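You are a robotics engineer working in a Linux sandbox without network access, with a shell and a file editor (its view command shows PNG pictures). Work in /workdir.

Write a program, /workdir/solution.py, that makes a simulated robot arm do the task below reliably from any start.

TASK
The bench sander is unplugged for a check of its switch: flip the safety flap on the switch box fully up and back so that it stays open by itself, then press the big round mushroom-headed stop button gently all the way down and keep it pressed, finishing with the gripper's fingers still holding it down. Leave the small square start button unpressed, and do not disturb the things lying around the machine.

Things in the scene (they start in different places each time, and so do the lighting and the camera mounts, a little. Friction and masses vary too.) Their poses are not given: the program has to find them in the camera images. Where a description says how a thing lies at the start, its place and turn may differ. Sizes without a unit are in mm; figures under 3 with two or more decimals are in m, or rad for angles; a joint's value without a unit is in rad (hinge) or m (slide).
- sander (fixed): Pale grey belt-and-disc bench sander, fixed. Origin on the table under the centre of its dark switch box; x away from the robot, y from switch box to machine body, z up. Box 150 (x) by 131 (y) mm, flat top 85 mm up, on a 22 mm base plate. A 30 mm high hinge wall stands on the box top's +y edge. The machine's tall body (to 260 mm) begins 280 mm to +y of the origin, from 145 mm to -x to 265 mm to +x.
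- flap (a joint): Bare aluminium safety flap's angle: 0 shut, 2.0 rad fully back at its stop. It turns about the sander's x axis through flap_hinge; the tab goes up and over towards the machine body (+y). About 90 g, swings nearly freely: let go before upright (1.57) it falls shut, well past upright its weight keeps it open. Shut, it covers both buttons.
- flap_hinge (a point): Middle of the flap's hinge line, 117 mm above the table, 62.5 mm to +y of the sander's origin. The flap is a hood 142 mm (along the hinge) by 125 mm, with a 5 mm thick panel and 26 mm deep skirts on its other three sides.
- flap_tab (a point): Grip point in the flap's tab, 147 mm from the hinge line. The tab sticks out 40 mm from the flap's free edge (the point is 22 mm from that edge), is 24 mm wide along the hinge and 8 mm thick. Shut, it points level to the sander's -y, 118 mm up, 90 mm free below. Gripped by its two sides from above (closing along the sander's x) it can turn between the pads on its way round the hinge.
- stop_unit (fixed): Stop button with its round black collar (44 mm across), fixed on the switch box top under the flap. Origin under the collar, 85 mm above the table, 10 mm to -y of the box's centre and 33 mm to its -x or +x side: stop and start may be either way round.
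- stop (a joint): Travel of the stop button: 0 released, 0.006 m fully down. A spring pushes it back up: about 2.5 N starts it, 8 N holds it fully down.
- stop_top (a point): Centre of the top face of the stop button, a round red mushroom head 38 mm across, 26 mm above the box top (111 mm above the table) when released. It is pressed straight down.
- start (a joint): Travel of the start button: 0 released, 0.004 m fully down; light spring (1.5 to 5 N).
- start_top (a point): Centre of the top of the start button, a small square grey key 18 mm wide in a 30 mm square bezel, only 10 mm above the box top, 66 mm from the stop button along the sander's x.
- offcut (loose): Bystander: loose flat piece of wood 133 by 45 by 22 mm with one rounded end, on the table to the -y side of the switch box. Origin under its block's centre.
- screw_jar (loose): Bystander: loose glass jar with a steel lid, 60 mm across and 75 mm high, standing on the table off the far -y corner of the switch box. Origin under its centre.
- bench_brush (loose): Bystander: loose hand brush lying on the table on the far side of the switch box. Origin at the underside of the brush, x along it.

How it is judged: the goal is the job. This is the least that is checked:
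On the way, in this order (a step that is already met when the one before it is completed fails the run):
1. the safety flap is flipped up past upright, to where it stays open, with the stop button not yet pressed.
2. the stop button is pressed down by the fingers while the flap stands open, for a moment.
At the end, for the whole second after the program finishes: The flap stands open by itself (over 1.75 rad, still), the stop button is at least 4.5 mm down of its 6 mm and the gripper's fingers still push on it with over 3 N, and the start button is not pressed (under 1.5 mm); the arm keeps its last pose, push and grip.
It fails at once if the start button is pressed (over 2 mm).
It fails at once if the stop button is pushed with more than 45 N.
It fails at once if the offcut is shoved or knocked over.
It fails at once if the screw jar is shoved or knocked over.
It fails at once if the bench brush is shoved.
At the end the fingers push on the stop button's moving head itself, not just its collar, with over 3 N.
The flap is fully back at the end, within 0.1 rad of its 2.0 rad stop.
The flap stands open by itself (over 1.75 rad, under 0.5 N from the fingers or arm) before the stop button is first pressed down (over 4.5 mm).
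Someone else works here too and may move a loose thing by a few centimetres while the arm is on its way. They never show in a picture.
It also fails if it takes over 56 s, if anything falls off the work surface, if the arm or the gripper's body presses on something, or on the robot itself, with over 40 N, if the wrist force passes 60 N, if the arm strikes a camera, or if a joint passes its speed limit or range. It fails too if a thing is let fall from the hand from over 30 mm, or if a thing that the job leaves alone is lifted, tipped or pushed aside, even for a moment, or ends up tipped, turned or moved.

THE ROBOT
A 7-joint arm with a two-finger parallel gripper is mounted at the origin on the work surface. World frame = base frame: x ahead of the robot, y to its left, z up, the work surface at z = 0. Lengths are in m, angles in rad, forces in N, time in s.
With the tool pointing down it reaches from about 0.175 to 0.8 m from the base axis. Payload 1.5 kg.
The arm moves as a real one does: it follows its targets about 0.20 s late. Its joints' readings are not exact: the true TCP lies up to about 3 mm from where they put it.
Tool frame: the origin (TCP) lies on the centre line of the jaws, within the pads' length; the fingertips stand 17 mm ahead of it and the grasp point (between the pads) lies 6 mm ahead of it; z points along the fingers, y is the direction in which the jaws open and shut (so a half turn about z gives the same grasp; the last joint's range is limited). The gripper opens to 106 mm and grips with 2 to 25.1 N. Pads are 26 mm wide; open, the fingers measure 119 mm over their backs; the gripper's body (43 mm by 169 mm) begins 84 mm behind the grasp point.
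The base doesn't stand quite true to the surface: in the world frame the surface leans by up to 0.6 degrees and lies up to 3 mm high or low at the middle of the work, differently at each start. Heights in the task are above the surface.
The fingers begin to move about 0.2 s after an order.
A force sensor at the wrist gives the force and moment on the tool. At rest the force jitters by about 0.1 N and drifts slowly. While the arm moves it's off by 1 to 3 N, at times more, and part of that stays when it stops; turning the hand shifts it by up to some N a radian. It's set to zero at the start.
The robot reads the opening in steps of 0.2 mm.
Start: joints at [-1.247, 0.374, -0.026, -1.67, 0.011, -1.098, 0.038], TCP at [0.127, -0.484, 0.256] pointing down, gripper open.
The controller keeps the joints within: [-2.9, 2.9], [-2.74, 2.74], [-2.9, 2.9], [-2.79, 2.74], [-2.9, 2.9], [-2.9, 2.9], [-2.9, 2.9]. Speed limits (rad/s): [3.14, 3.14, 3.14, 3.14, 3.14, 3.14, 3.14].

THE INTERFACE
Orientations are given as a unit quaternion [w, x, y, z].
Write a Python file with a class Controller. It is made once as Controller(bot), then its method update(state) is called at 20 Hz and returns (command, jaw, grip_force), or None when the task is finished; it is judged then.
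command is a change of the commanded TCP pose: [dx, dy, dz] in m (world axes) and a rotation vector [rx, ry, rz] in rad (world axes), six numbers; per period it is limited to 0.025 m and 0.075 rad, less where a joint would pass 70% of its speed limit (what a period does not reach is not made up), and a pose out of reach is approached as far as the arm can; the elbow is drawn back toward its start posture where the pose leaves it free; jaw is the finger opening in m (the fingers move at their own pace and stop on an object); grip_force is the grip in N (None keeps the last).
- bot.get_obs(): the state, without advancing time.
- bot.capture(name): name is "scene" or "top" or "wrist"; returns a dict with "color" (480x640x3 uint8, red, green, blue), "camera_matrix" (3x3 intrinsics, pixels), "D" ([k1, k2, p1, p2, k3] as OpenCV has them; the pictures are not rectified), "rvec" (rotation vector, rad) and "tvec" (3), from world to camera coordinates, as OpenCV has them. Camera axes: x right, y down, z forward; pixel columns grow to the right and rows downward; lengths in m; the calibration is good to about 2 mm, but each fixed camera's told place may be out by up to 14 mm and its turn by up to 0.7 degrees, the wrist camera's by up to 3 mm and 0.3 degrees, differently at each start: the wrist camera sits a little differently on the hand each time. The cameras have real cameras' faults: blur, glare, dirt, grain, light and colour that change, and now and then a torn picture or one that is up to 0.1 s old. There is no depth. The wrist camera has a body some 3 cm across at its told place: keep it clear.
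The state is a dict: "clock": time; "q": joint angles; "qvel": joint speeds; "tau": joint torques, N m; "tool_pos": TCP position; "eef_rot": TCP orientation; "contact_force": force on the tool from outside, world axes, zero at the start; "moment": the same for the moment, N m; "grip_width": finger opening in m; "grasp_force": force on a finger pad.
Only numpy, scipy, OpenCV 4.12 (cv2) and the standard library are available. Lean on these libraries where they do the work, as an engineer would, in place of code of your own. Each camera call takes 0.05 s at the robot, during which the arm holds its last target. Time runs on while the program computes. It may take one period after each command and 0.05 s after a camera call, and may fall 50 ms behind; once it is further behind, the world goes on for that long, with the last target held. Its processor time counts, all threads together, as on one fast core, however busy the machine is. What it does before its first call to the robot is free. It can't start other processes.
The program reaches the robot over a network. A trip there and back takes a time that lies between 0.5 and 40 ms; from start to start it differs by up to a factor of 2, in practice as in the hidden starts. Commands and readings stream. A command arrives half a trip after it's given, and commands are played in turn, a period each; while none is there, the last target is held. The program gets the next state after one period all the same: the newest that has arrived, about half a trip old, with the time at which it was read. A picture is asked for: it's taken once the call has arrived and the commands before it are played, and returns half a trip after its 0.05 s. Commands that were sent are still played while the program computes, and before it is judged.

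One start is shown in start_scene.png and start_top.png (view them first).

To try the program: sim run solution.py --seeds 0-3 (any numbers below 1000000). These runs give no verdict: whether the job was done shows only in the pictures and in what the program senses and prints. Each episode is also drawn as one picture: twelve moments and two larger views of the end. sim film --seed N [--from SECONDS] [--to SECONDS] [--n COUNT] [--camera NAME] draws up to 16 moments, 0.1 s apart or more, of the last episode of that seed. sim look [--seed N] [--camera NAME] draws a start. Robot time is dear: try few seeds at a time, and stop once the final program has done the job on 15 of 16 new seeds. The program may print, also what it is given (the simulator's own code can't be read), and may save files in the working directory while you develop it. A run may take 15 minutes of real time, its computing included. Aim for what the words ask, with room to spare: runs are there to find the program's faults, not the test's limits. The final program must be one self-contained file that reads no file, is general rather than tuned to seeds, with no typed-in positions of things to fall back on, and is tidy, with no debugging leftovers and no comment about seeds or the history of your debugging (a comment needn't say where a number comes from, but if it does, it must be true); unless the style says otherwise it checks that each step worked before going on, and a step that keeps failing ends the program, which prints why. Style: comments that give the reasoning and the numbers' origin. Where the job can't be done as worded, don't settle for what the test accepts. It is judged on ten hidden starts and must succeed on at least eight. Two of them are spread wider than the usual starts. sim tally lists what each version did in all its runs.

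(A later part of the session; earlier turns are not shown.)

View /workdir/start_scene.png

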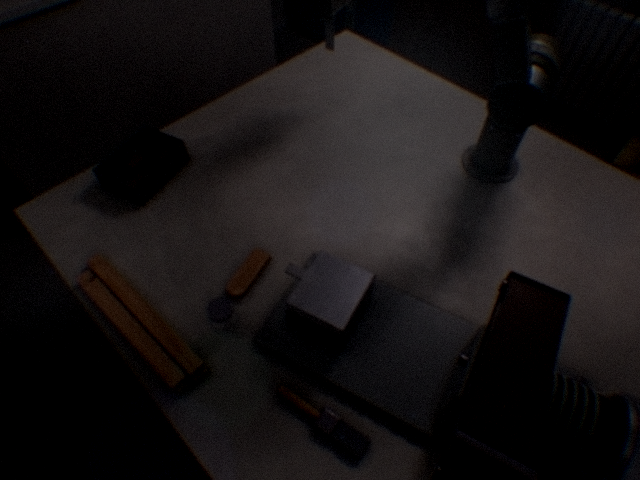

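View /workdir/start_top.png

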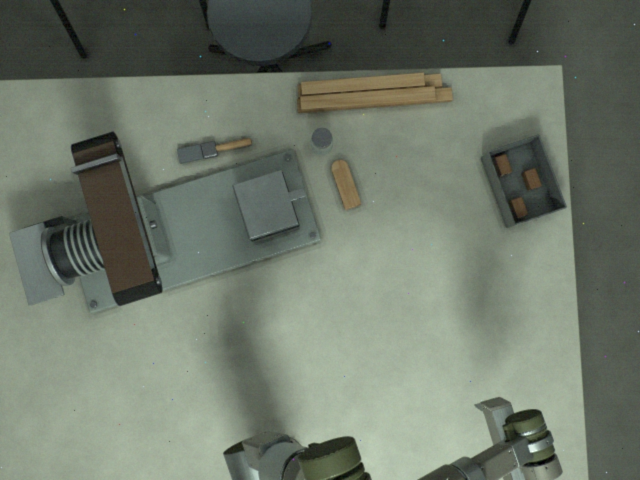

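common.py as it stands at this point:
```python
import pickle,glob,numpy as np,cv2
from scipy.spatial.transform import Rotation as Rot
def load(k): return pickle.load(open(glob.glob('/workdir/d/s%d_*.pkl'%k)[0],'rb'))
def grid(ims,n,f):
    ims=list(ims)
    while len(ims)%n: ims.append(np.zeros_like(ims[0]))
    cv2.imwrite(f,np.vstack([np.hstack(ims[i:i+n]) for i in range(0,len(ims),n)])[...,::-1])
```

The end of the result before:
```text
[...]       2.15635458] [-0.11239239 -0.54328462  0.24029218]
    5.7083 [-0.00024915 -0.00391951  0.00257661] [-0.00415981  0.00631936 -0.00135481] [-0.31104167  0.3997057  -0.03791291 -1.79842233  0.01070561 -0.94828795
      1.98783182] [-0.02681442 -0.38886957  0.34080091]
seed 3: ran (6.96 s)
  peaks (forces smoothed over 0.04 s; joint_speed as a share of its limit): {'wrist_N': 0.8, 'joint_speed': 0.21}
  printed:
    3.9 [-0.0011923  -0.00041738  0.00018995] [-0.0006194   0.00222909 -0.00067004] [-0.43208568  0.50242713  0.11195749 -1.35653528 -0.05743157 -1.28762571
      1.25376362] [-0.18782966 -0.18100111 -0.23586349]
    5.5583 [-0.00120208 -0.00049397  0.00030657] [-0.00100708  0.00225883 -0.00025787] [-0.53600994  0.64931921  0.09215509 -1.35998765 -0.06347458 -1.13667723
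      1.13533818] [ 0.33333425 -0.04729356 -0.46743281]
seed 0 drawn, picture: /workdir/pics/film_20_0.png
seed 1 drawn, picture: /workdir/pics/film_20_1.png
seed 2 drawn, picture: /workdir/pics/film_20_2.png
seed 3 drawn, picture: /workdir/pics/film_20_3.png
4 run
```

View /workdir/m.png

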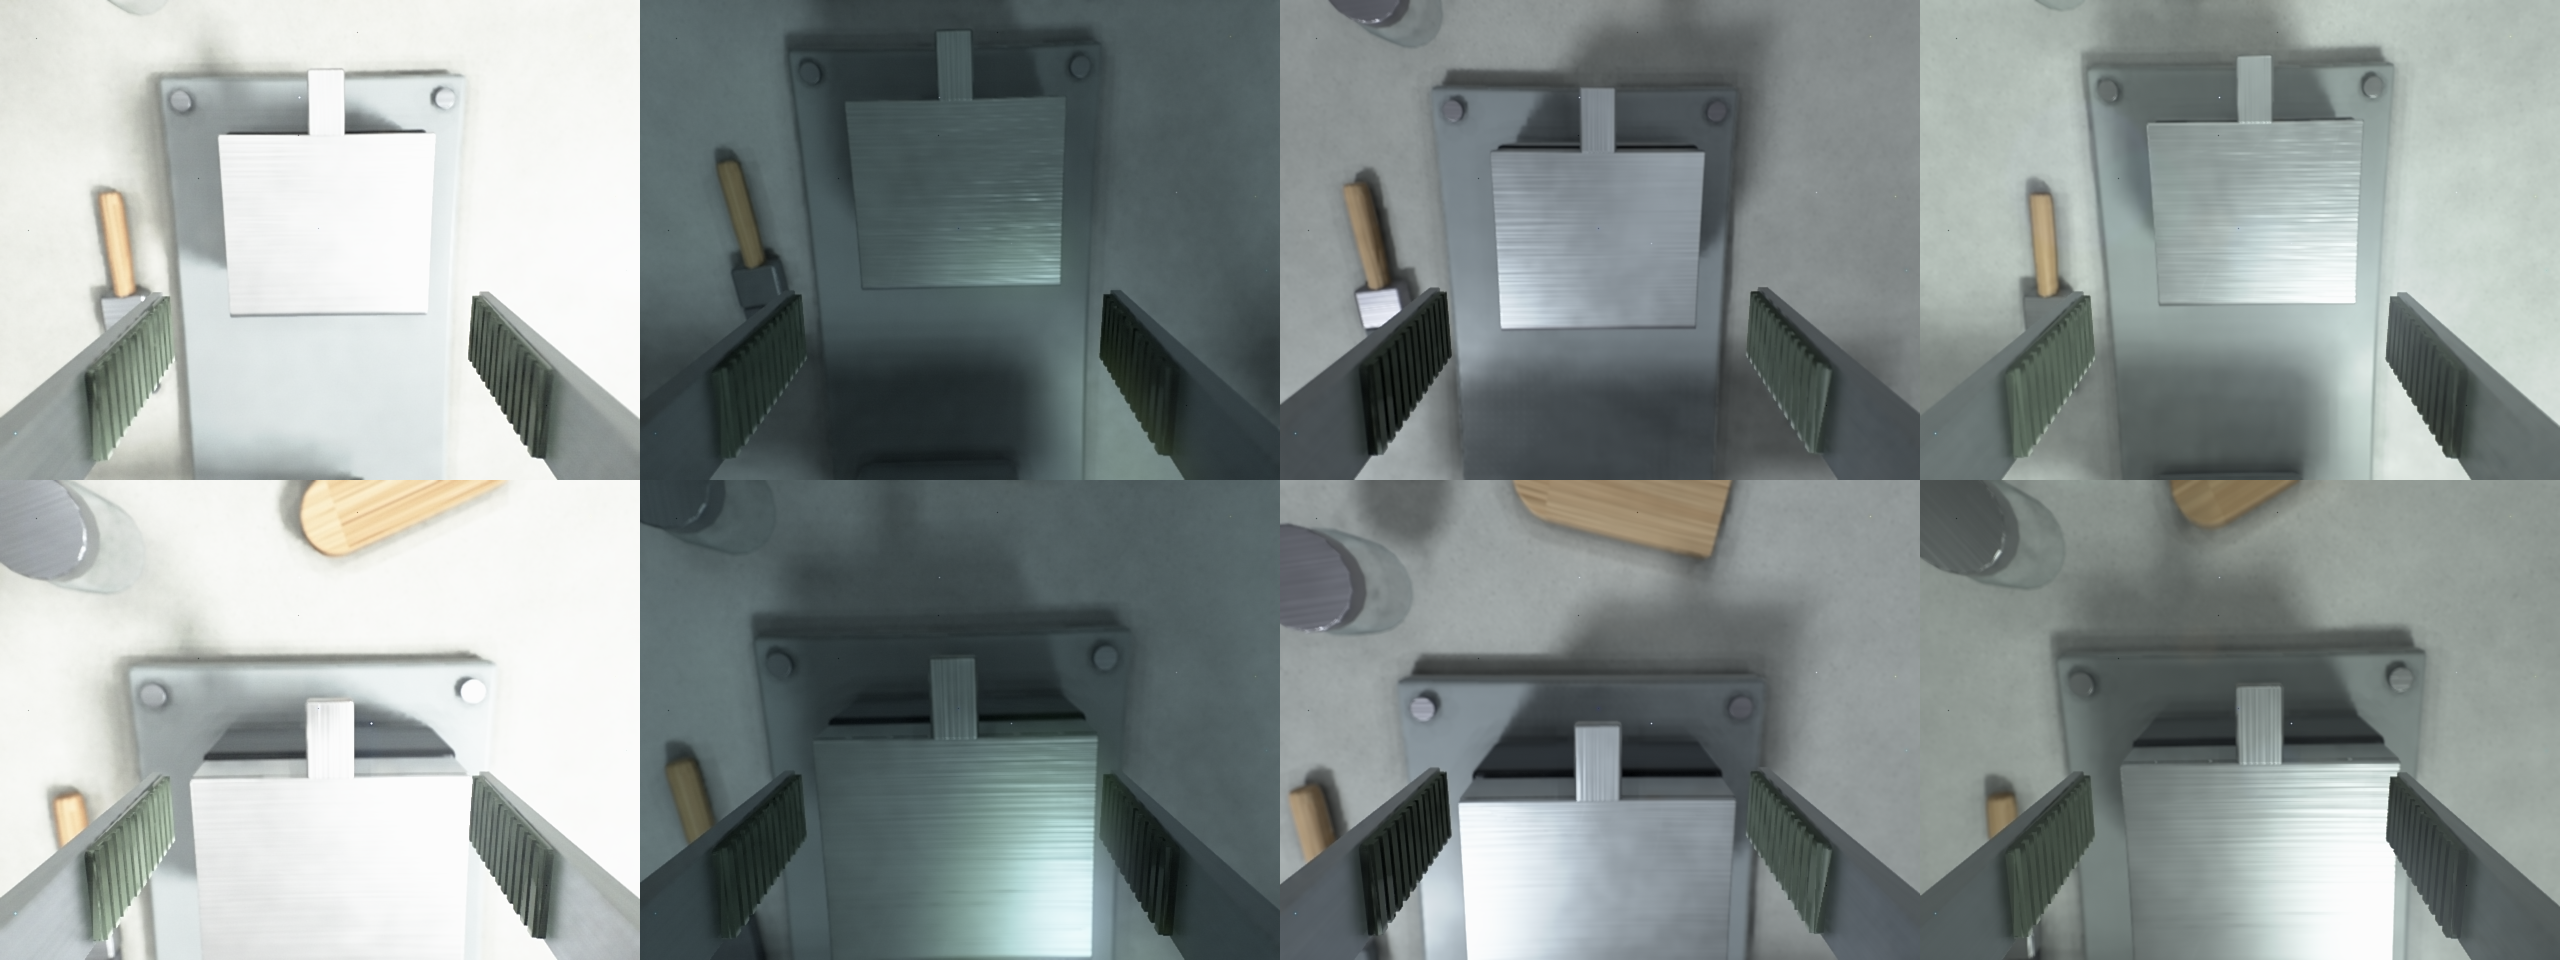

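```bash
cd /workdir; cat > solution.py <<'E'
"""Open the sander's safety flap, then press its stop button and hold it down.

1. The top camera finds the sander roughly (its calibration allows about 30 mm).
2. The wrist camera, straight above the flap, finds it to a few millimetres.
3. The fingers pinch the tab lightly and lead it round the hinge to its stop.
4. The wrist camera checks the flap's angle and sees which button is the red one.
5. The shut fingers press that button under force control and stay there.

The fingertips never go below 95 mm and the tallest loose thing is 75 mm high, so the
loose things are safe wherever they are put and need not be looked for.

Units are m, rad, N and s. Sizes are the task's unless a comment says otherwise.
"""
import cv2
import numpy as np
from scipy.ndimage import map_coordinates
from scipy.optimize import minimize
from scipy.spatial.transform import Rotation

PERIOD = 0.05
UP = np.array([0.0, 0.0, 1.0])

# ---- The sander, in its own frame ----
HINGE = np.array([0.0, 0.0625, 0.117])
FLAP_HALF_WIDTH, FLAP_LENGTH, SKIRT_DEPTH = 0.071, 0.125, 0.026
TAB_HALF_WIDTH, TAB_END = 0.012, 0.165   # the tab's end: 125 + 40 mm from the hinge
FLAP_TOP = 0.122                         # the tab's middle, 118 mm, plus half its 8 mm
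FLAP_STOP = 2.0
STOP_PLACES = np.array([[-0.033, -0.010, 0.111], [0.033, -0.010, 0.111]])
STOP_RADIUS, STOP_TRAVEL = 0.019, 0.006

# ---- The hand ----
TIP_AHEAD = 0.017        # fingertips ahead of the TCP
JAW_WIDE = 0.106         # keeps the fingers at the sides of the wrist picture
JAW_CLEAR = 0.060        # 18 mm to either side of the tab
# The pads' corners lie 21 mm from the TCP (17 ahead, 13 aside) and sweep past the flap's
# free edge as it turns. Gripping 28 mm from that edge leaves them 7 mm.
GRIP_RADIUS = FLAP_LENGTH + 0.028
# The flap weighs 0.9 N. A light pinch carries that, yet lets the tab turn and slide
# between the pads, so an error in the hinge's place cannot build up a force.
PINCH = 6.0
PRESS = 14.0             # 8 N holds the button down; the sensor may be 3 N off; 45 N is too much
BUMP = 15.0              # beyond the sensor's errors, well short of the 40 N allowed
TRIES = 3


class StepFailed(Exception):
    """A step did not work and cannot be tried again."""


# ---------------------------------------------------------------- geometry
# A sander pose is the array [x, y, z, yaw].

def to_world(pose, points):
    c, s = np.cos(pose[3]), np.sin(pose[3])
    return np.asarray(points) @ np.array([[c, s, 0], [-s, c, 0], [0, 0, 1]]) + pose[:3]


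def on_flap(x, radius, height, angle):
    """Sander-frame point `radius` out from the hinge and `height` over the flap's plane."""
    c, s = np.cos(angle), np.sin(angle)
    return HINGE + [x, -radius * c + height * s, radius * s + height * c]


def hand_rotation(pose):
    """Fingers down, jaws along the hinge, wrist camera on the side away from the flap."""
    return Rotation.from_euler("xz", [np.pi, pose[3] - np.pi / 2])


def polyline(points):
    return np.stack([points[:-1], points[1:]], axis=1)


def level_polyline(corners, z):
    return polyline(np.array([[x, y, z] for x, y in corners]))


def flap_outline(angle, height):
    """Outline of the flap with its tab, as segments; it starts and ends at the hinge."""
    w, t = FLAP_HALF_WIDTH, TAB_HALF_WIDTH
    corners = [(-w, 0), (-w, FLAP_LENGTH), (-t, FLAP_LENGTH), (-t, TAB_END), (t, TAB_END),
               (t, FLAP_LENGTH), (w, FLAP_LENGTH), (w, 0), (-w, 0)]
    return polyline(np.array([on_flap(x, r, height, angle) for x, r in corners]))


SHUT_FLAP = flap_outline(0.0, FLAP_TOP - HINGE[2])
# From the top camera the flap is small and grey on grey, so two larger outlines vote too.
# Both were measured in top pictures, aligned on the flap and averaged.
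BASE_PLATE = level_polyline([(-0.12, 0.25), (-0.12, -0.11), (0.14, -0.11), (0.14, 0.25)], 0.022)
BELT = level_polyline([(-0.138, 0.28), (-0.138, 0.38), (0.248, 0.38), (0.248, 0.28)], 0.26)


# ---------------------------------------------------------------- vision

class View:
    """Several pictures from a still camera, merged into one."""

    def __init__(self, shots):
        self.camera = [np.asarray(shots[-1][key], float)
                       for key in ("rvec", "tvec", "camera_matrix", "D")]
        # The median over time drops a torn picture, the one over space drops hot pixels.
        merged = np.median([shot["color"] for shot in shots], axis=0).astype(np.float32)
        self.color = cv2.medianBlur(merged, 3)
        # On a log scale an edge is as strong in dim light as in bright; the offset keeps
        # the grain of the darkest parts from being blown up.
        self.grey = np.log(self.color.mean(axis=2) + 8)

    def project(self, points):
        pixels = cv2.projectPoints(points.reshape(-1, 3), *self.camera)[0]
        return pixels.reshape(points.shape[:-1] + (2,))

    def plan(self, image, xs, ys, z):
        """`image` resampled on the world's level plane at height z (columns xs, rows ys)."""
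        grid = np.stack(np.broadcast_arrays(xs[None, :], ys[:, None], z), axis=-1)
        return cv2.remap(image, self.project(grid).astype(np.float32), None, cv2.INTER_LINEAR,
                         borderMode=cv2.BORDER_REPLICATE)


def gradients(image, sigma):
    smooth = cv2.GaussianBlur(image, (0, 0), sigma)
    return cv2.Sobel(smooth, -1, 1, 0) / 8, cv2.Sobel(smooth, -1, 0, 1) / 8


def edge_field(gx, gy):
    """Edges as doubled-angle vectors: blind to which side is brighter, and of length
    near 1 for any edge with well over 1% of contrast a pixel."""
    size = np.hypot(gx, gy) + 1e-9
    scale = 1 / (size * (size + 0.01))
    return (gx * gx - gy * gy) * scale, 2 * gx * gy * scale


def sample(segments, spacing):
    """Evenly spaced points on the segments, and the unit tangent at each."""
    points, tangents = [], []
    for a, b in segments:
        length = np.linalg.norm(b - a)
        count = max(int(length / spacing), 1)
        points.append(a + np.outer((np.arange(count) + 0.5) / count, b - a))
        tangents.append(np.tile((b - a) / length, (count, 1)))
    return np.vstack(points), np.vstack(tangents)


def search_pose(view, outlines, centre, reach, yaws, cell):
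    """Try every place within `reach` of `centre` at every yaw. Returns the pose at which
    the level `outlines` lie best on the picture's edges, and its score (at most 1)."""
    half = int(reach / cell)
    size = 2 * half + 1
    scores = np.zeros((len(yaws), size, size), np.float32)
    for outline in outlines:
        points, tangents = sample(outline, 2 * cell)
        margin = int(np.hypot(points[:, 0], points[:, 1]).max() / cell) + 2
        axis = np.arange(-half - margin, half + margin + 1) * cell
        plan = view.plan(view.grey, centre[0] + axis, centre[1] + axis, points[0, 2])
        cos2, sin2 = edge_field(*gradients(plan, 0.8))
        # The outlines' edges all run along the sander's x or y, so one map a yaw will do.
        along_y = np.abs(tangents[:, 1]) > 0.5
        for score, yaw in zip(scores, yaws):
            match = (cos2 * np.cos(2 * yaw) + sin2 * np.sin(2 * yaw)).astype(np.float32)
            match /= len(points) * len(outlines)
            cells = np.rint(to_world(np.array([0, 0, 0, yaw]), points) / cell).astype(int) + margin
            for (i, j, _), positive in zip(cells, along_y):
                (np.add if positive else np.subtract)(score, match[j:j + size, i:i + size], out=score)
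    k, j, i = np.unravel_index(scores.argmax(), scores.shape)
    pose = np.array([centre[0] + (i - half) * cell, centre[1] + (j - half) * cell, 0.0, yaws[k]])
    return pose, float(scores[k, j, i])


def edge_gradients(view, field, pose, samples):
    """The picture's gradient across and along an outline, at each of its sample points."""
    points, tangents = samples
    here, ahead = view.project(to_world(pose, np.stack([points, points + 0.001 * tangents])))
    tx, ty = ((ahead - here) / np.linalg.norm(ahead - here, axis=1, keepdims=True)).T
    gx, gy = (map_coordinates(g, here.T[::-1], order=1) for g in field)
    return gx * ty - gy * tx, gx * tx + gy * ty


def edge_score(view, field, pose, samples):
    """How well an outline lies on edges: 1 at best, about 0 at a chance place."""
    return float(edge_field(*edge_gradients(view, field, pose, samples))[0].mean())


def find_sander(view):
    """Rough pose from the top camera. The search covers the front of the arm's reach, at
    every yaw that leaves the sander's x pointing away from the robot."""
    return search_pose(view, [SHUT_FLAP, BASE_PLATE, BELT], centre=(0.5, 0.0), reach=0.45,
                       yaws=np.radians(np.arange(-90, 90, 2.0)), cell=0.004)


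def fit_shut_flap(view, guess):
    """Accurate pose from a wrist view of the shut flap, and the fit's score."""
    pose, _ = search_pose(view, [SHUT_FLAP], guess[:2], reach=0.06,
                          yaws=guess[3] + np.radians(np.arange(-6, 6.1, 1.0)), cell=0.0015)
    samples = sample(SHUT_FLAP, 0.003)
    unit = np.array([0.001, 0.001, 0.002, 0.01])   # steps that each move the outline about a pixel
    # The height is fitted too, from the outline's size. Blurred edges pull from afar,
    # sharp ones are exact; the square root keeps one strong edge from ruling the rest.
    for sigma in (2.0, 1.0):
        field = gradients(view.grey, sigma)
        fit = minimize(
            lambda d: -np.sqrt(np.abs(edge_gradients(view, field, pose + d * unit, samples)[0])).mean(),
            np.zeros(4), method="Nelder-Mead",
            options={"initial_simplex": np.vstack([np.zeros(4), np.eye(4)]), "xatol": 0.05})
        pose = pose + fit.x * unit
    return pose, edge_score(view, field, pose, samples)


def measure_flap_angle(view, pose):
    """The open flap's angle and the fit's score."""
    return FLAP_STOP, 1.0


def find_stop(view, pose):
    """The stop button's top in the sander's frame: the one of its two places that is red."""
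    red, green, blue = cv2.split(view.color)
    redness = (red - np.maximum(green, blue)) / (red + 10)
    offsets = np.linspace(-0.6, 0.6, 7) * STOP_RADIUS   # a square that fits within the head
    patch = np.array([[dx, dy, 0] for dx in offsets for dy in offsets])
    reds = [np.median(map_coordinates(redness, view.project(to_world(pose, place + patch)).T[::-1]))
            for place in STOP_PLACES]
    return STOP_PLACES[np.argmax(reds)], abs(reds[0] - reds[1])


# ---------------------------------------------------------------- the robot

class Controller:
    """The job is a generator that yields one pose change per control period."""

    def __init__(self, bot):
        self.bot = bot
        self.jaw, self.grip = JAW_WIDE, PINCH
        self.steps = self.job()

    def update(self, state):
        self.state = state
        self.pos = np.array(state["tool_pos"])
        self.rot = Rotation.from_quat(np.roll(state["eef_rot"], -1))
        self.force = np.array(state["contact_force"])
        try:
            return next(self.steps), self.jaw, self.grip
        except StopIteration:
            self.say("done: the flap is open and the stop button is held down")
        except StepFailed as why:
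            self.say(f"giving up: {why}")
        return None

    def say(self, text):
        print(f"[{self.state['clock']:5.1f} s] {text}")

    def look(self, camera):
        return View([self.bot.capture(camera) for _ in range(3)])

    # ---- motion ----

    def wait(self, seconds):
        for _ in range(round(seconds / PERIOD)):
            yield np.zeros(6)

    def follow(self, path, seconds, turn=np.zeros(3)):
        """Command the displacements path(0..1) and a turn, starting and ending smoothly,
        then let the arm catch up. Returns False, having stopped, if the hand met something."""
        rest = self.force
        shares = (1 - np.cos(np.linspace(0, np.pi, int(seconds / PERIOD) + 2))) / 2
        for a, b in zip(shares[:-1], shares[1:]):
            yield np.r_[path(b) - path(a), (b - a) * turn]
            if np.linalg.norm(self.force - rest) > BUMP:
                # The arm lags its target by 0.2 s: take that much of the way back at once.
                yield np.r_[path(max(b - 5 * (b - a), 0)) - path(b), np.zeros(3)]
                yield from self.wait(0.45)
                return False
        yield from self.wait(0.45)   # twice the arm's lag, plus the network's
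        return True

    def move_to(self, pos, rot, speed=0.25, tolerance=0.002):
        """Go straight to a pose. Commands are relative and the arm sags a little, so what
        is left of the way is measured and made up."""
        for _ in range(TRIES):
            shift, turn = pos - self.pos, (rot * self.rot.inv()).as_rotvec()
            seconds = max(np.linalg.norm(shift) / speed, np.linalg.norm(turn) / 0.6, 0.3)
            if not (yield from self.follow(lambda share: share * shift, seconds, turn)):
                raise StepFailed("the hand met something on its way")
            if (np.linalg.norm(pos - self.pos) < tolerance
                    and (rot * self.rot.inv()).magnitude() < 0.02):
                return
        raise StepFailed(f"the arm cannot reach {np.round(pos, 3)}")

    def move_over(self, pose, point, **options):
        """Bring the TCP to a point given in the sander's frame."""
        yield from self.move_to(to_world(pose, point), hand_rotation(pose), **options)

    def set_jaw(self, opening):
        """Order an opening and wait until the fingers have stopped."""
        self.jaw = opening
        yield from self.wait(0.35)   # they start 0.2 s after the order
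        for _ in range(20):
            before = self.state["grip_width"]
            yield from self.wait(0.15)
            if abs(self.state["grip_width"] - before) < 0.0003:
                return
        raise StepFailed("the fingers do not come to rest")

    # ---- the job ----

    def job(self):
        yield from self.wait(0.5)   # the arm is still settling at the start
        pose = yield from self.locate_roughly()
        for _ in range(TRIES):
            pose = yield from self.locate_flap(pose)
            if (yield from self.swing_flap(pose)) and (yield from self.flap_is_back(pose)):
                break
        else:
            raise StepFailed("the flap would not open")
        stop = yield from self.locate_stop(pose)
        yield from self.press_stop(pose, stop)

    def locate_roughly(self):
        for _ in range(TRIES):
            pose, score = find_sander(self.look("top"))
            self.say(f"top camera: sander at {np.round(pose, 3)}, score {score:.2f}")
            if score > 0.3:
                return pose
            yield from self.wait(0.5)
        raise StepFailed("the top camera does not show the sander")

    def locate_flap(self, pose):
        """Fit the flap from above, moving to each new estimate, until two fits agree."""
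        self.jaw = JAW_WIDE
        trusted = False
        # At these heights the whole flap shows between the fingers, which stay above the
        # 260 mm body; the camera is over the free edge, so the skirt adds no second edge.
        for height in (0.30, 0.28, 0.31, 0.29):
            yield from self.move_over(pose, [0, 0, height], tolerance=0.005)
            fitted, score = fit_shut_flap(self.look("wrist"), pose)
            self.say(f"wrist camera: sander at {np.round(fitted, 4)}, score {score:.2f}")
            if score < 0.4 or abs(fitted[2]) > 0.012:
                continue
            change = np.abs(fitted - pose)
            if trusted and change[:3].max() < 0.003 and change[3] < 0.02:
                return (fitted + pose) / 2
            pose, trusted = fitted, True
        raise StepFailed("the wrist camera does not show the shut flap clearly")

    def swing_flap(self, pose):
        """Pinch the tab, lead it round the hinge and let go. Returns whether it was held
        all the way."""
        def tab(angle):
            return on_flap(0, GRIP_RADIUS, 0.001, angle)   # the tab's middle is 1 mm over the hinge

        self.jaw = JAW_CLEAR
        yield from self.move_over(pose, tab(0) + 0.04 * UP, speed=0.15, tolerance=0.001)
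        yield from self.move_over(pose, tab(0), speed=0.05)
        yield from self.set_jaw(0.0)
        held = self.holds_tab()
        if held:
            held = yield from self.follow(lambda share: to_world(pose, tab(share * FLAP_STOP)), 5.0)
            held = held and self.holds_tab()
        self.say(f"tab {'led to the stop' if held else 'missed or lost'}")
        yield from self.set_jaw(JAW_CLEAR)
        yield from self.move_to(np.r_[self.pos[:2], 0.32], self.rot, speed=0.1, tolerance=0.005)
        return held

    def holds_tab(self):
        return abs(self.state["grip_width"] - 2 * TAB_HALF_WIDTH) < 0.004

    def flap_is_back(self, pose):
        self.jaw = JAW_WIDE
        yield from self.move_over(pose, [0, 0.05, 0.32], speed=0.1, tolerance=0.005)
        angle, score = measure_flap_angle(self.look("wrist"), pose)
        self.say(f"flap stands at {angle:.2f} rad, score {score:.2f}")
        return score > 0.3 and abs(angle - FLAP_STOP) < 0.1

    def locate_stop(self, pose):
        for _ in range(TRIES):
            stop, contrast = find_stop(self.look("wrist"), pose)
            self.say(f"stop button at x = {stop[0]:+.3f}, redder than the other by {contrast:.2f}")
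            if contrast > 0.15:
                return stop
            yield from self.wait(0.5)
        raise StepFailed("cannot tell the stop button from the start button")

    def press_stop(self, pose, stop):
        self.jaw = 0.0
        touch = stop + TIP_AHEAD * UP
        yield from self.move_over(pose, touch + 0.08 * UP, speed=0.15, tolerance=0.005)
        yield from self.set_jaw(0.0)
        yield from self.move_over(pose, touch + 0.010 * UP, speed=0.08, tolerance=0.001)
        rest = self.force
        for _ in range(160):
            push = (self.force - rest)[2]
            yield np.r_[-UP * 2e-5 * (PRESS - push), np.zeros(3)]
E
cat > t1.py <<'E'
from common import *
import solution as S,time
C0=pickle.load(open('c0.pkl','rb'))
for k in range(16):
    t=time.process_time(); p,s=S.find_sander(S.View(load(k)['top'])); print(k,(p[[0,1,3]]-C0[k][1:]).round(3),round(s,2),round(time.process_time()-t,2))
ims=[]
for k in range(4):
  for j in (0,1):
    v=S.View(pickle.load(open('d/e%d.pkl'%k,'rb'))[1][j][1]); g=np.array([C0[k][1],C0[k][2],0,C0[k][3]])
    t=time.process_time(); p,s=S.fit_shut_flap(v,g); print(k,p.round(4),round(s,2),round(time.process_time()-t,2))
    im=v.color.astype(np.uint8)
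    for u in v.project(S.to_world(p,S.sample(S.SHUT_FLAP,.005)[0])): im[int(u[1]+.5)%480,int(u[0]+.5)]=(255,0,0)
    ims.append(im[:,140:500])
grid(ims,4,'m.png')
E
python3 t1.py
```

View /workdir/m.png

```text
0 [-0.002  0.002 -0.017] 0.61 0.58
1 [ 0.002 -0.004  0.017] 0.67 0.55
2 [0.006 0.004 0.   ] 0.6 0.54
3 [-0.002  0.002  0.   ] 0.63 0.53
4 [-0.    -0.002  0.   ] 0.65 0.55
5 [-0.    -0.002  0.017] 0.68 0.54
6 [ 0.002 -0.002  0.   ] 0.7 0.5
7 [-0.004 -0.     0.   ] 0.64 0.55
8 [ 0.002 -0.002  0.   ] 0.63 0.49
9 [-0.    -0.     0.035] 0.67 0.51
10 [-0.002 -0.002  0.   ] 0.67 0.48
11 [-0.004 -0.    -0.017] 0.62 0.48
12 [ 0.004 -0.     0.   ] 0.68 0.47
13 [-0.004 -0.002  0.   ] 0.69 0.47
14 [-0. -0.  0.] 0.67 0.47
15 [ 0.002 -0.     0.   ] 0.73 0.51
0 [ 0.5355 -0.0897  0.0059 -0.6728] 0.8 0.05
0 [ 0.5343 -0.0888  0.0057 -0.6698] 0.53 0.04
1 [ 0.5268 -0.0595  0.0015  0.5235] 0.82 0.04
1 [ 0.526  -0.0595  0.0008  0.5267] 0.76 0.04
2 [ 0.5466 -0.2226 -0.0019 -0.0021] 0.86 0.04
2 [ 5.454e-01 -2.223e-01 -3.000e-04  1.500e-03] 0.55 0.04
3 [ 4.834e-01 -1.257e-01  3.000e-04 -7.591e-01] 0.78 0.04
3 [ 4.829e-01 -1.247e-01 -1.000e-04 -7.572e-01] 0.56 0.04
```

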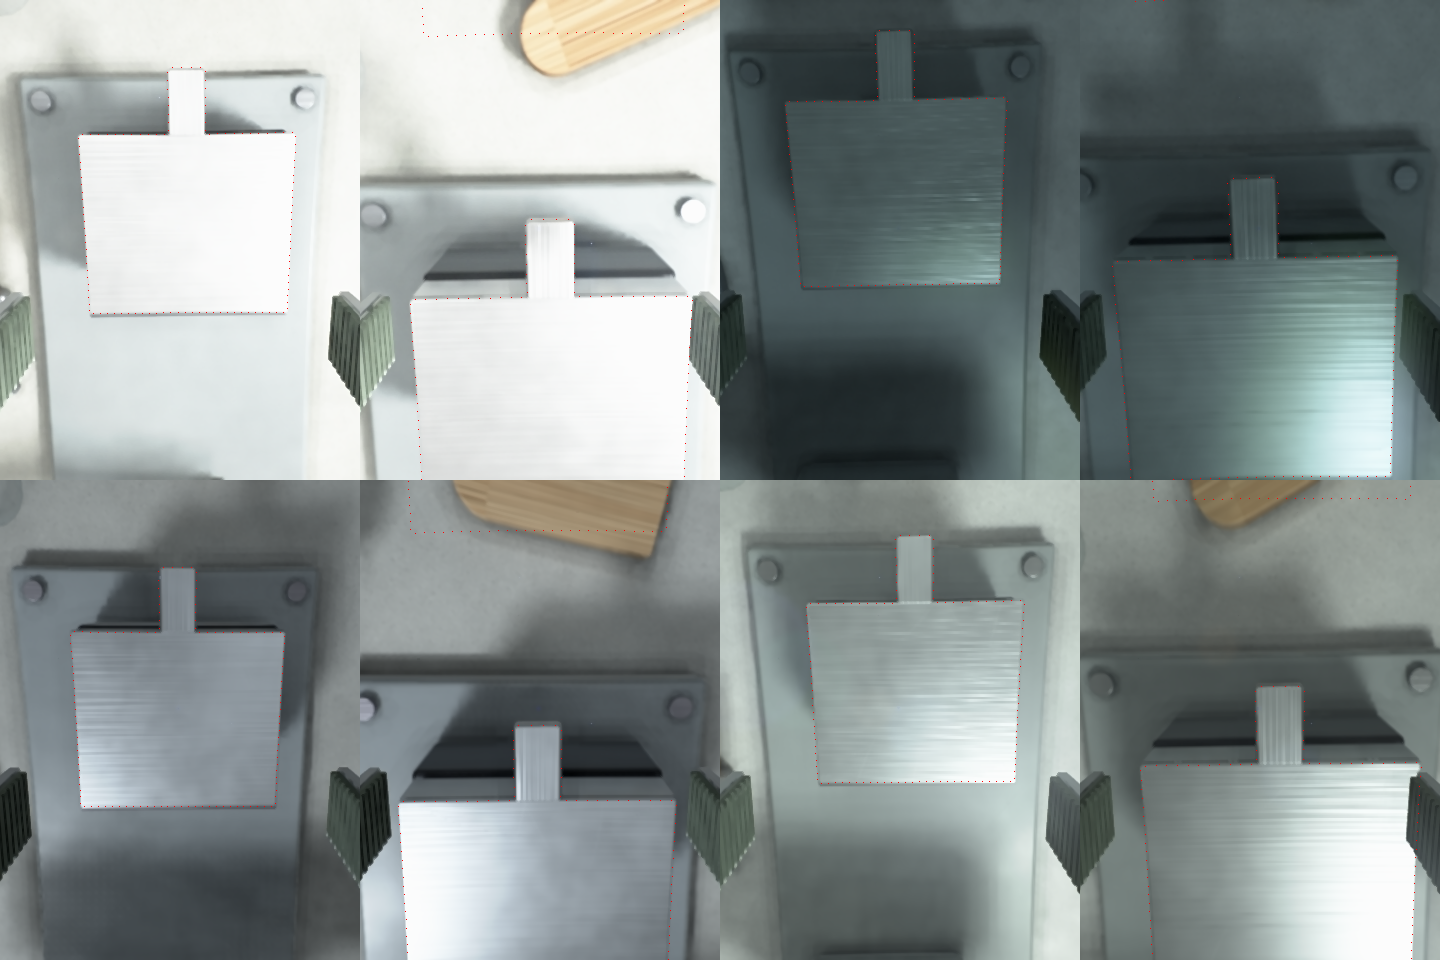

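```bash
cd /workdir; cat > wrap.txt <<'E'

import pickle as _pk
_Base=Controller
class Controller(_Base):
    def __init__(s,bot):
        s._log=[]; s._shots=[]; s._said=[]; s._poses=[]
        class B:
            def capture(_,n):
                c=bot.capture(n); s._shots.append((s.state['clock'],n,c)); return c
        super().__init__(B())
    def swing_flap(s,pose):
        s._poses.append(pose); return super().swing_flap(pose)
    def update(s,st):
        r=super().update(st); s._log.append((st,r))
        if r is None:
            import os
            n=len([f for f in os.listdir('/workdir/d') if f.startswith('r')])
            name='r%d_%d'%(n,int(abs(s._shots[0][2]['tvec'][0])*1e6))
            _pk.dump((s._log,s._shots,s._poses),open('/workdir/d/%s.pkl'%name,'wb')); print('log',name)
        return r
E
cat solution.py wrap.txt > dbg.py; sim run dbg.py --seeds 0-1
```

```text
seed 0: ran (30.58 s, 0.52 s of it while the program computed)
  peaks (forces smoothed over 0.04 s; joint_speed as a share of its limit): {'wrist_N': 14.89, 'joint_speed': 0.5}
  printed:
    [  0.5 s] top camera: sander at [ 0.54  -0.084  0.    -0.698], score 0.61
    [  4.7 s] wrist camera: sander at [ 0.5355 -0.0897  0.0055 -0.6713], score 0.80
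    [  5.6 s] wrist camera: sander at [ 0.5352 -0.0896  0.0055 -0.6703], score 0.80
    [ 14.7 s] tab led to the stop
    [ 17.8 s] flap stands at 2.00 rad, score 1.00
    [ 17.8 s] stop button at x = +0.033, redder than the other by 0.43
    [ 29.3 s] done: the flap is open and the stop button is held down
    log r0_116542
seed 1: ran (30.08 s, 0.61 s of it while the program computed)
  peaks (forces smoothed over 0.04 s; joint_speed as a share of its limit): {'wrist_N': 15.28, 'joint_speed': 0.25}
  printed:
    [  0.5 s] top camera: sander at [ 0.516 -0.04   0.     0.524], score 0.67
    [  4.1 s] wrist camera: sander at [ 0.5269 -0.0593  0.0012  0.5257], score 0.82
    [  5.0 s] wrist camera: sander at [ 0.5268 -0.0599  0.0014  0.525 ], score 0.84
    [ 14.1 s] tab led to the stop
    [ 17.3 s] flap stands at 2.00 rad, score 1.00
    [ 17.3 s] stop button at x = +0.033, redder than the other by 0.74
    [ 28.8 s] done: the flap is open and the stop button is held down
    log r1_85012
seed 0 drawn, picture: /workdir/pics/film_22_0.png
seed 1 drawn, picture: /workdir/pics/film_22_1.png
2 run
```

View /workdir/pics/film_22_1.png

```bash
cd /workdir; cat >> common.py <<'E'
def run(k): return pickle.load(open(glob.glob('/workdir/d/r%d_*.pkl'%k)[0],'rb'))
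E
cat > tr.py <<'E'
from common import *
import sys
np.set_printoptions(suppress=True,linewidth=150)
log,shots,poses=run(int(sys.argv[1])); p=poses[-1]; R=Rot.from_euler('z',-p[3])
for st,r in log[::int(sys.argv[4])]:
    if float(sys.argv[2])<st['clock']<float(sys.argv[3]): print('%.2f'%st['clock'],(R.apply(st['tool_pos']-p[:3])*1000).round(1),R.apply(st['contact_force']).round(1),round(st['grip_width']*1e3,1),round(st['grasp_force'],1))
E
python3 tr.py 0 7 31 5; python3 tr.py 1 7 16 8;  python3 -c "
from common import *
grid([run(k)[1][-1][2]['color'] for k in (0,1)],2,'m.png')"
```

View /workdir/m.png

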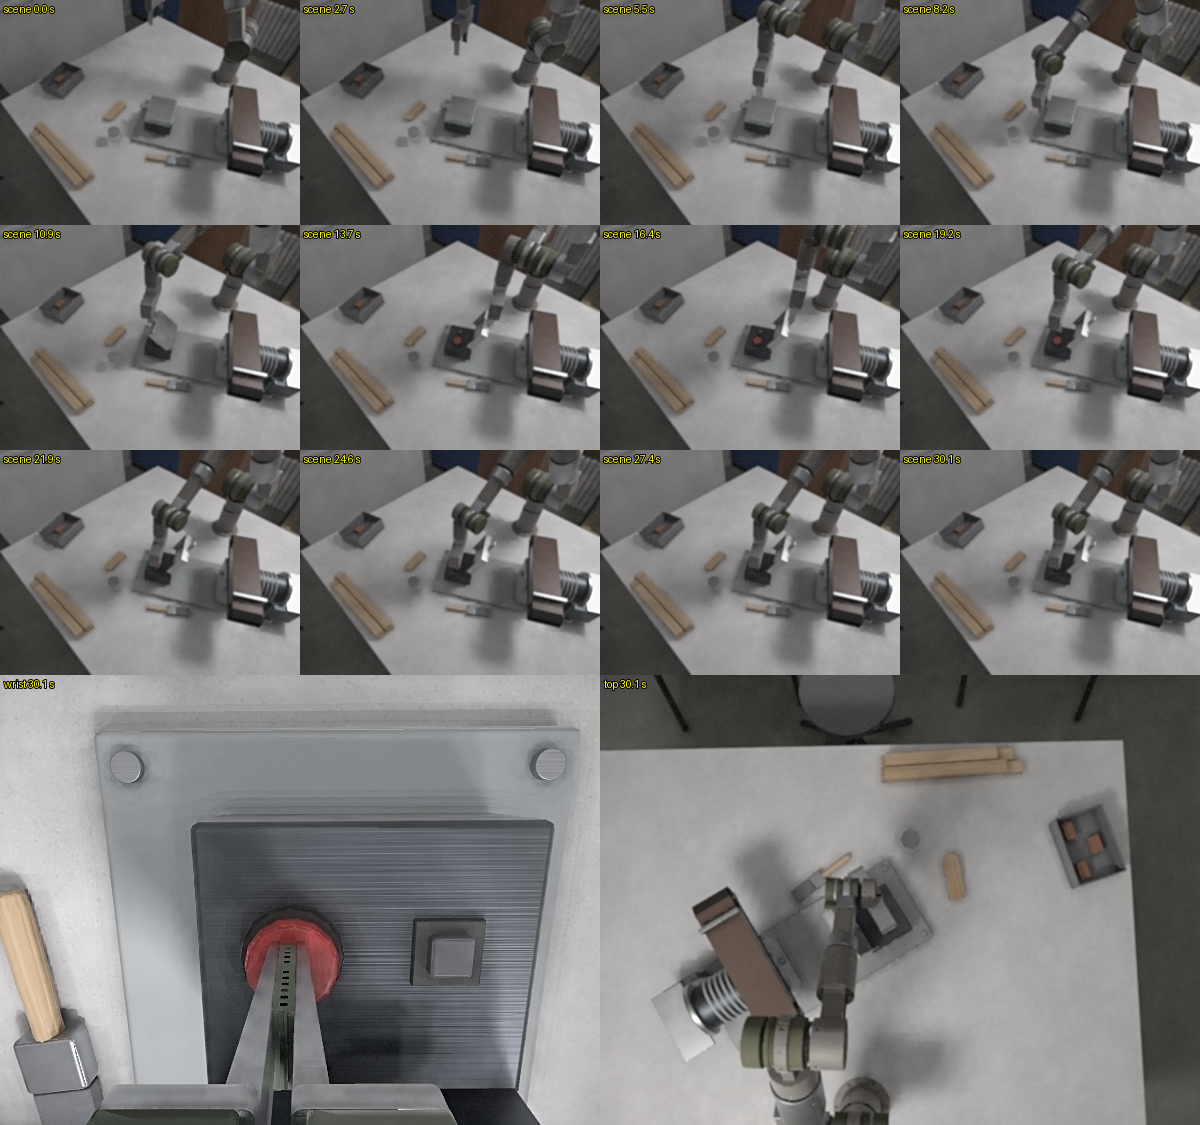

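```text
7.22 [ -0.2 -89.6 158.2] [ 0.9  0.3 -0.1] 60.0 0.0
7.47 [  0.1 -90.4 156.5] [ 1.   0.3 -0.1] 60.0 0.0
7.72 [ -0.2 -90.4 144.8] [ 0.3  0.2 -0.6] 60.0 0.0
7.97 [ -0.3 -90.6 128. ] [ 0.8 -0.5 -0.3] 60.0 0.0
8.22 [ -0.3 -90.8 118.9] [ 0.9 -0.   0.2] 60.0 0.0
8.47 [ -0.1 -90.8 117.9] [ 1.  -0.2  0.3] 60.0 0.0
8.72 [ -0.3 -90.9 117.6] [1.2 0.1 0.1] 60.0 0.0
8.97 [  0.  -91.  117.5] [ 2.1 -0.3 -0.3] 24.0 6.0
9.22 [  0.  -91.  117.5] [ 2.1 -0.5 -0.5] 24.0 6.0
9.47 [ -0.  -91.  117.8] [ 2.9 -0.2 -1. ] 24.0 6.0
9.72 [ -0.  -90.9 121.4] [ 3.4 -0.2 -1.7] 24.0 6.0
9.97 [  0.  -90.5 128.9] [ 2.8 -0.6 -1.3] 24.0 6.0
10.22 [  0.  -89.4 139.4] [ 2.9 -0.7 -1. ] 24.0 6.0
10.47 [  0.1 -86.7 152.9] [ 4.7 -0.3 -0.8] 24.0 6.0
10.72 [  0.2 -82.  168.7] [ 5.4 -0.6 -0.7] 24.0 6.0
10.97 [  0.3 -74.5 186. ] [ 5.8 -1.3 -0.7] 24.0 6.0
11.22 [  0.4 -63.7 203.9] [ 5.7 -0.9 -0.5] 24.0 6.0
11.47 [  0.5 -49.5 221.3] [ 6.7 -1.  -2.5] 24.0 6.0
11.72 [  0.7 -32.1 236.9] [ 7.6 -1.   0.1] 24.0 6.0
11.97 [  0.9 -11.3 250.3] [ 8.9  0.5 -3.7] 24.0 6.0
12.22 [  1.1   9.5 259.6] [ 9.1  0.7 -4.2] 24.0 6.0
12.47 [  1.3  30.2 265.4] [ 8.5  0.4 -5.1] 24.0 6.0
12.72 [  1.5  50.2 268.1] [ 9.5 -0.6 -5.3] 24.0 6.0
12.97 [  1.6  68.7 268.1] [10.2 -0.9 -4.8] 24.0 6.0
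13.22 [  1.8  85.1 266.1] [ 9.  -1.8 -4.8] 24.0 6.0
13.47 [  1.9  98.9 263. ] [ 8.  -1.8 -3.8] 24.0 6.0
13.72 [  2.  109.5 259.6] [ 8. -2. -4.] 24.0 6.0
13.97 [  2.  116.9 256.7] [ 7.6 -2.5 -2.4] 24.0 6.0
14.22 [  2.1 118.3 256.1] [ 6.2 -5.1  1. ] 24.0 6.0
14.47 [  2.1 118.4 256. ] [ 5.7 -6.6  2.4] 24.0 6.0
14.72 [  2.1 118.4 256. ] [ 5.7 -6.9  2.4] 24.0 6.0
14.97 [ -4.  125.9 254.2] [-0.9  0.4 -0.7] 37.8 0.0
15.22 [ -3.7 129.4 254.7] [0.7 0.6 0.1] 59.8 0.0
15.47 [ -1.6 127.9 255.1] [ 1.   0.  -0.4] 60.0 0.0
15.72 [ -0.7 126.6 258. ] [ 1.7  0.8 -0.6] 60.0 0.0
15.97 [  0.2 126.8 288.1] [ 0.8  0.7 -0.6] 60.0 0.0
16.23 [  0.2 126.8 311.3] [ 1.4  0.2 -0. ] 60.0 0.0
16.48 [ -0.3 126.6 314. ] [ 0.9  0.2 -0.2] 60.0 0.0
16.73 [ -0.1 126.1 315.1] [ 0.8  1.1 -0.4] 60.0 0.0
16.98 [  0.1 106.1 316.7] [ 0.6 -0.  -0.1] 102.2 0.0
17.23 [  0.6  71.9 319.6] [ 1.7 -0.2 -0.8] 106.0 0.0
17.48 [  0.3  52.8 320.7] [ 1.2  0.3 -0.8] 106.0 0.0
17.73 [ -0.1  50.7 320.4] [ 0.6 -0.1 -0.6] 106.0 0.0
18.28 [  0.6  49.6 319.4] [ 1.5  0.5 -0. ] 106.0 0.0
18.53 [  7.6  37.  296.1] [ 0.3 -0.3  1.2] 60.0 0.0
18.78 [ 20.6  13.1 252.1] [0.9 0.2 1.3] 5.7 0.0
19.03 [ 30.5  -6.5 216.7] [ 0.7 -0.4 -0.4] 0.5 0.0
19.28 [ 33.   -9.7 209.4] [ 0.7 -0.  -0.3] 0.5 0.0
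19.53 [ 33.1 -10.3 208.5] [ 1.   0.1 -0.2] 0.5 0.0
19.78 [ 33.2 -10.8 208.3] [1.1 0.5 0.1] 0.5 0.0
20.03 [ 33.1 -10.6 208.1] [ 1.1  0.2 -0. ] 0.5 0.0
20.28 [ 33.4 -10.4 200.8] [ 1.4 -0.4  0.7] 0.5 0.0
20.53 [ 33.3 -10.3 176.4] [ 1.1 -0.4  0.3] 0.5 0.0
20.78 [ 33.  -10.2 150. ] [ 0.6 -1.3 -0. ] 0.5 0.0
21.03 [ 33.1 -10.  139.4] [ 0.9  0.1 -0.2] 0.5 0.0
21.28 [ 33.2 -10.  138.4] [0.8 0.4 0.1] 0.5 0.0
21.53 [ 33.1  -9.9 137.6] [0.5 0.2 0.1] 0.5 0.0
21.78 [ 33.   -9.9 136.2] [ 1.   0.7 -0.1] 0.5 0.0
22.03 [ 33.1 -10.1 134.8] [0.9 0.2 0.2] 0.5 0.0
22.28 [ 33.1 -10.1 133.4] [ 1.   0.2 -0.1] 0.5 0.0
22.53 [ 33.   -9.9 131.9] [ 1.   0.3 -0.1] 0.5 0.0
22.78 [ 33.  -10.  130.5] [ 1.2  0.1 -0.4] 0.5 0.0
23.03 [ 33.  -10.  129.1] [ 0.9 -0.1  0.1] 0.5 0.0
23.28 [ 33.  -10.  127.7] [ 0.9 -0.2 -0.1] 0.5 0.0
23.53 [ 33.   -9.9 126.3] [0.6 0.3 1.6] 0.5 1.1
23.78 [ 33.   -9.9 125.4] [0.3 0.2 3.3] 0.5 1.5
24.03 [ 33.   -9.9 124.1] [-0.3 -0.3  3.8] 0.5 2.1
24.28 [ 33.   -9.9 123. ] [-0.3  0.3  5.2] 0.5 2.6
24.53 [ 33.   -9.9 122.2] [-0.7 -0.3  6.1] 0.5 3.0
24.78 [ 33.   -9.9 121.5] [-1.5 -0.2  6.7] 0.5 3.3
25.03 [ 33.   -9.9 120.9] [-1.3  0.   7. ] 0.5 3.6
25.28 [ 33.   -9.9 120.3] [-1.3 -0.3  7.7] 0.5 3.9
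25.53 [ 33.   -9.8 120.2] [-2.4 -0.3 10.3] 0.5 5.1
25.78 [ 33.   -9.8 120.2] [-2.8 -0.1 11.9] 0.5 6.0
26.03 [ 33.   -9.8 120.2] [-3.  -0.4 13. ] 0.5 6.5
26.28 [ 33.   -9.8 120.2] [-3.3 -0.4 13.4] 0.5 6.7
26.53 [ 33.1  -9.8 120.2] [-3.3 -0.4 13.8] 0.5 6.9
26.78 [ 33.1  -9.8 120.2] [-3.2 -0.5 14. ] 0.5 7.0
27.03 [ 33.1  -9.8 120.2] [-3.3 -0.6 14.3] 0.5 7.0
27.28 [ 33.1  -9.8 120.2] [-3.5 -0.5 14. ] 0.5 7.1
27.53 [ 33.   -9.8 120.2] [-3.5 -0.4 14.2] 0.5 7.1
27.78 [ 33.1  -9.8 120.2] [-3.5 -0.3 14.1] 0.5 7.1
28.03 [ 33.1  -9.8 120.2] [-3.5 -0.3 14.4] 0.5 7.1
28.28 [ 33.1  -9.8 120.2] [-3.7 -0.5 14.2] 0.5 7.1
28.53 [ 33.   -9.8 120.2] [-3.5 -0.3 14.2] 0.5 7.1
28.78 [ 33.   -9.8 120.2] [-3.5 -0.4 14.2] 0.5 7.1
29.03 [ 33.1  -9.8 120.2] [-3.4 -0.5 14.2] 0.5 7.1
29.28 [ 33.1  -9.8 120.2] [-3.4 -0.5 14. ] 0.5 7.1
7.08 [  1.2 -91.4 151.5] [0.5 0.3 1.2] 60.0 0.0
7.47 [  0.3 -90.2 125.1] [0.5 0.1 0.9] 60.0 0.0
7.88 [  0.3 -90.2 117.8] [0.7 0.1 0.1] 60.0 0.0
8.28 [ -0.4 -89.6 117. ] [0.3 0.3 0.2] 46.2 0.0
8.68 [ -1.9 -89.8 117. ] [-3.6  1.6  1.1] 24.0 6.0
9.07 [ -1.9 -89.8 117.6] [-4.9  1.1 -1.2] 24.0 6.0
9.47 [ -1.8 -89.4 128.3] [-4.8  1.  -1.5] 24.0 6.0
9.88 [ -1.7 -86.6 147.8] [-4.7  0.6 -0.9] 24.0 6.0
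10.28 [ -1.6 -78.6 173.5] [-4.9 -0.6 -0.9] 24.0 6.0
10.68 [ -1.4 -62.7 202.5] [-6.4  1.3 -2.2] 24.0 6.0
11.07 [ -1.2 -38.1 229.5] [-6.4  2.5 -2. ] 24.0 6.0
11.47 [ -0.9  -6.2 250.4] [-4.8  1.3 -6.6] 24.0 6.0
11.88 [ -0.7  28.7 262.7] [-5.   2.  -9.3] 24.0 6.0
12.28 [ -0.5  60.  269.1] [ -4.5  -0.2 -11.6] 24.0 6.0
12.68 [ -0.4  87.  267.7] [-4.5 -2.2 -9.4] 24.0 6.0
13.07 [ -0.3 107.  263.1] [-4.4 -3.2 -9.7] 24.0 6.0
13.47 [ -0.3 116.4 259.8] [-5.5 -8.1 -6.2] 24.0 6.0
13.88 [ -0.3 116.9 259.9] [ -5.4 -10.5  -3.3] 24.0 6.0
14.28 [ -0.3 117.4 260.1] [ -4.5 -10.1  -3.7] 24.0 6.0
14.68 [  3.3 127.3 257.4] [ 0.9  0.  -0.1] 59.8 0.0
15.07 [  0.3 127.5 255.5] [ 0.7 -0.1  0.3] 60.0 0.0
15.47 [  0.3 127.7 292.5] [ 0.1 -0.5  0.8] 60.0 0.0
15.88 [  0.2 127.8 316.9] [ 0.1  0.2 -0.1] 60.0 0.0
```

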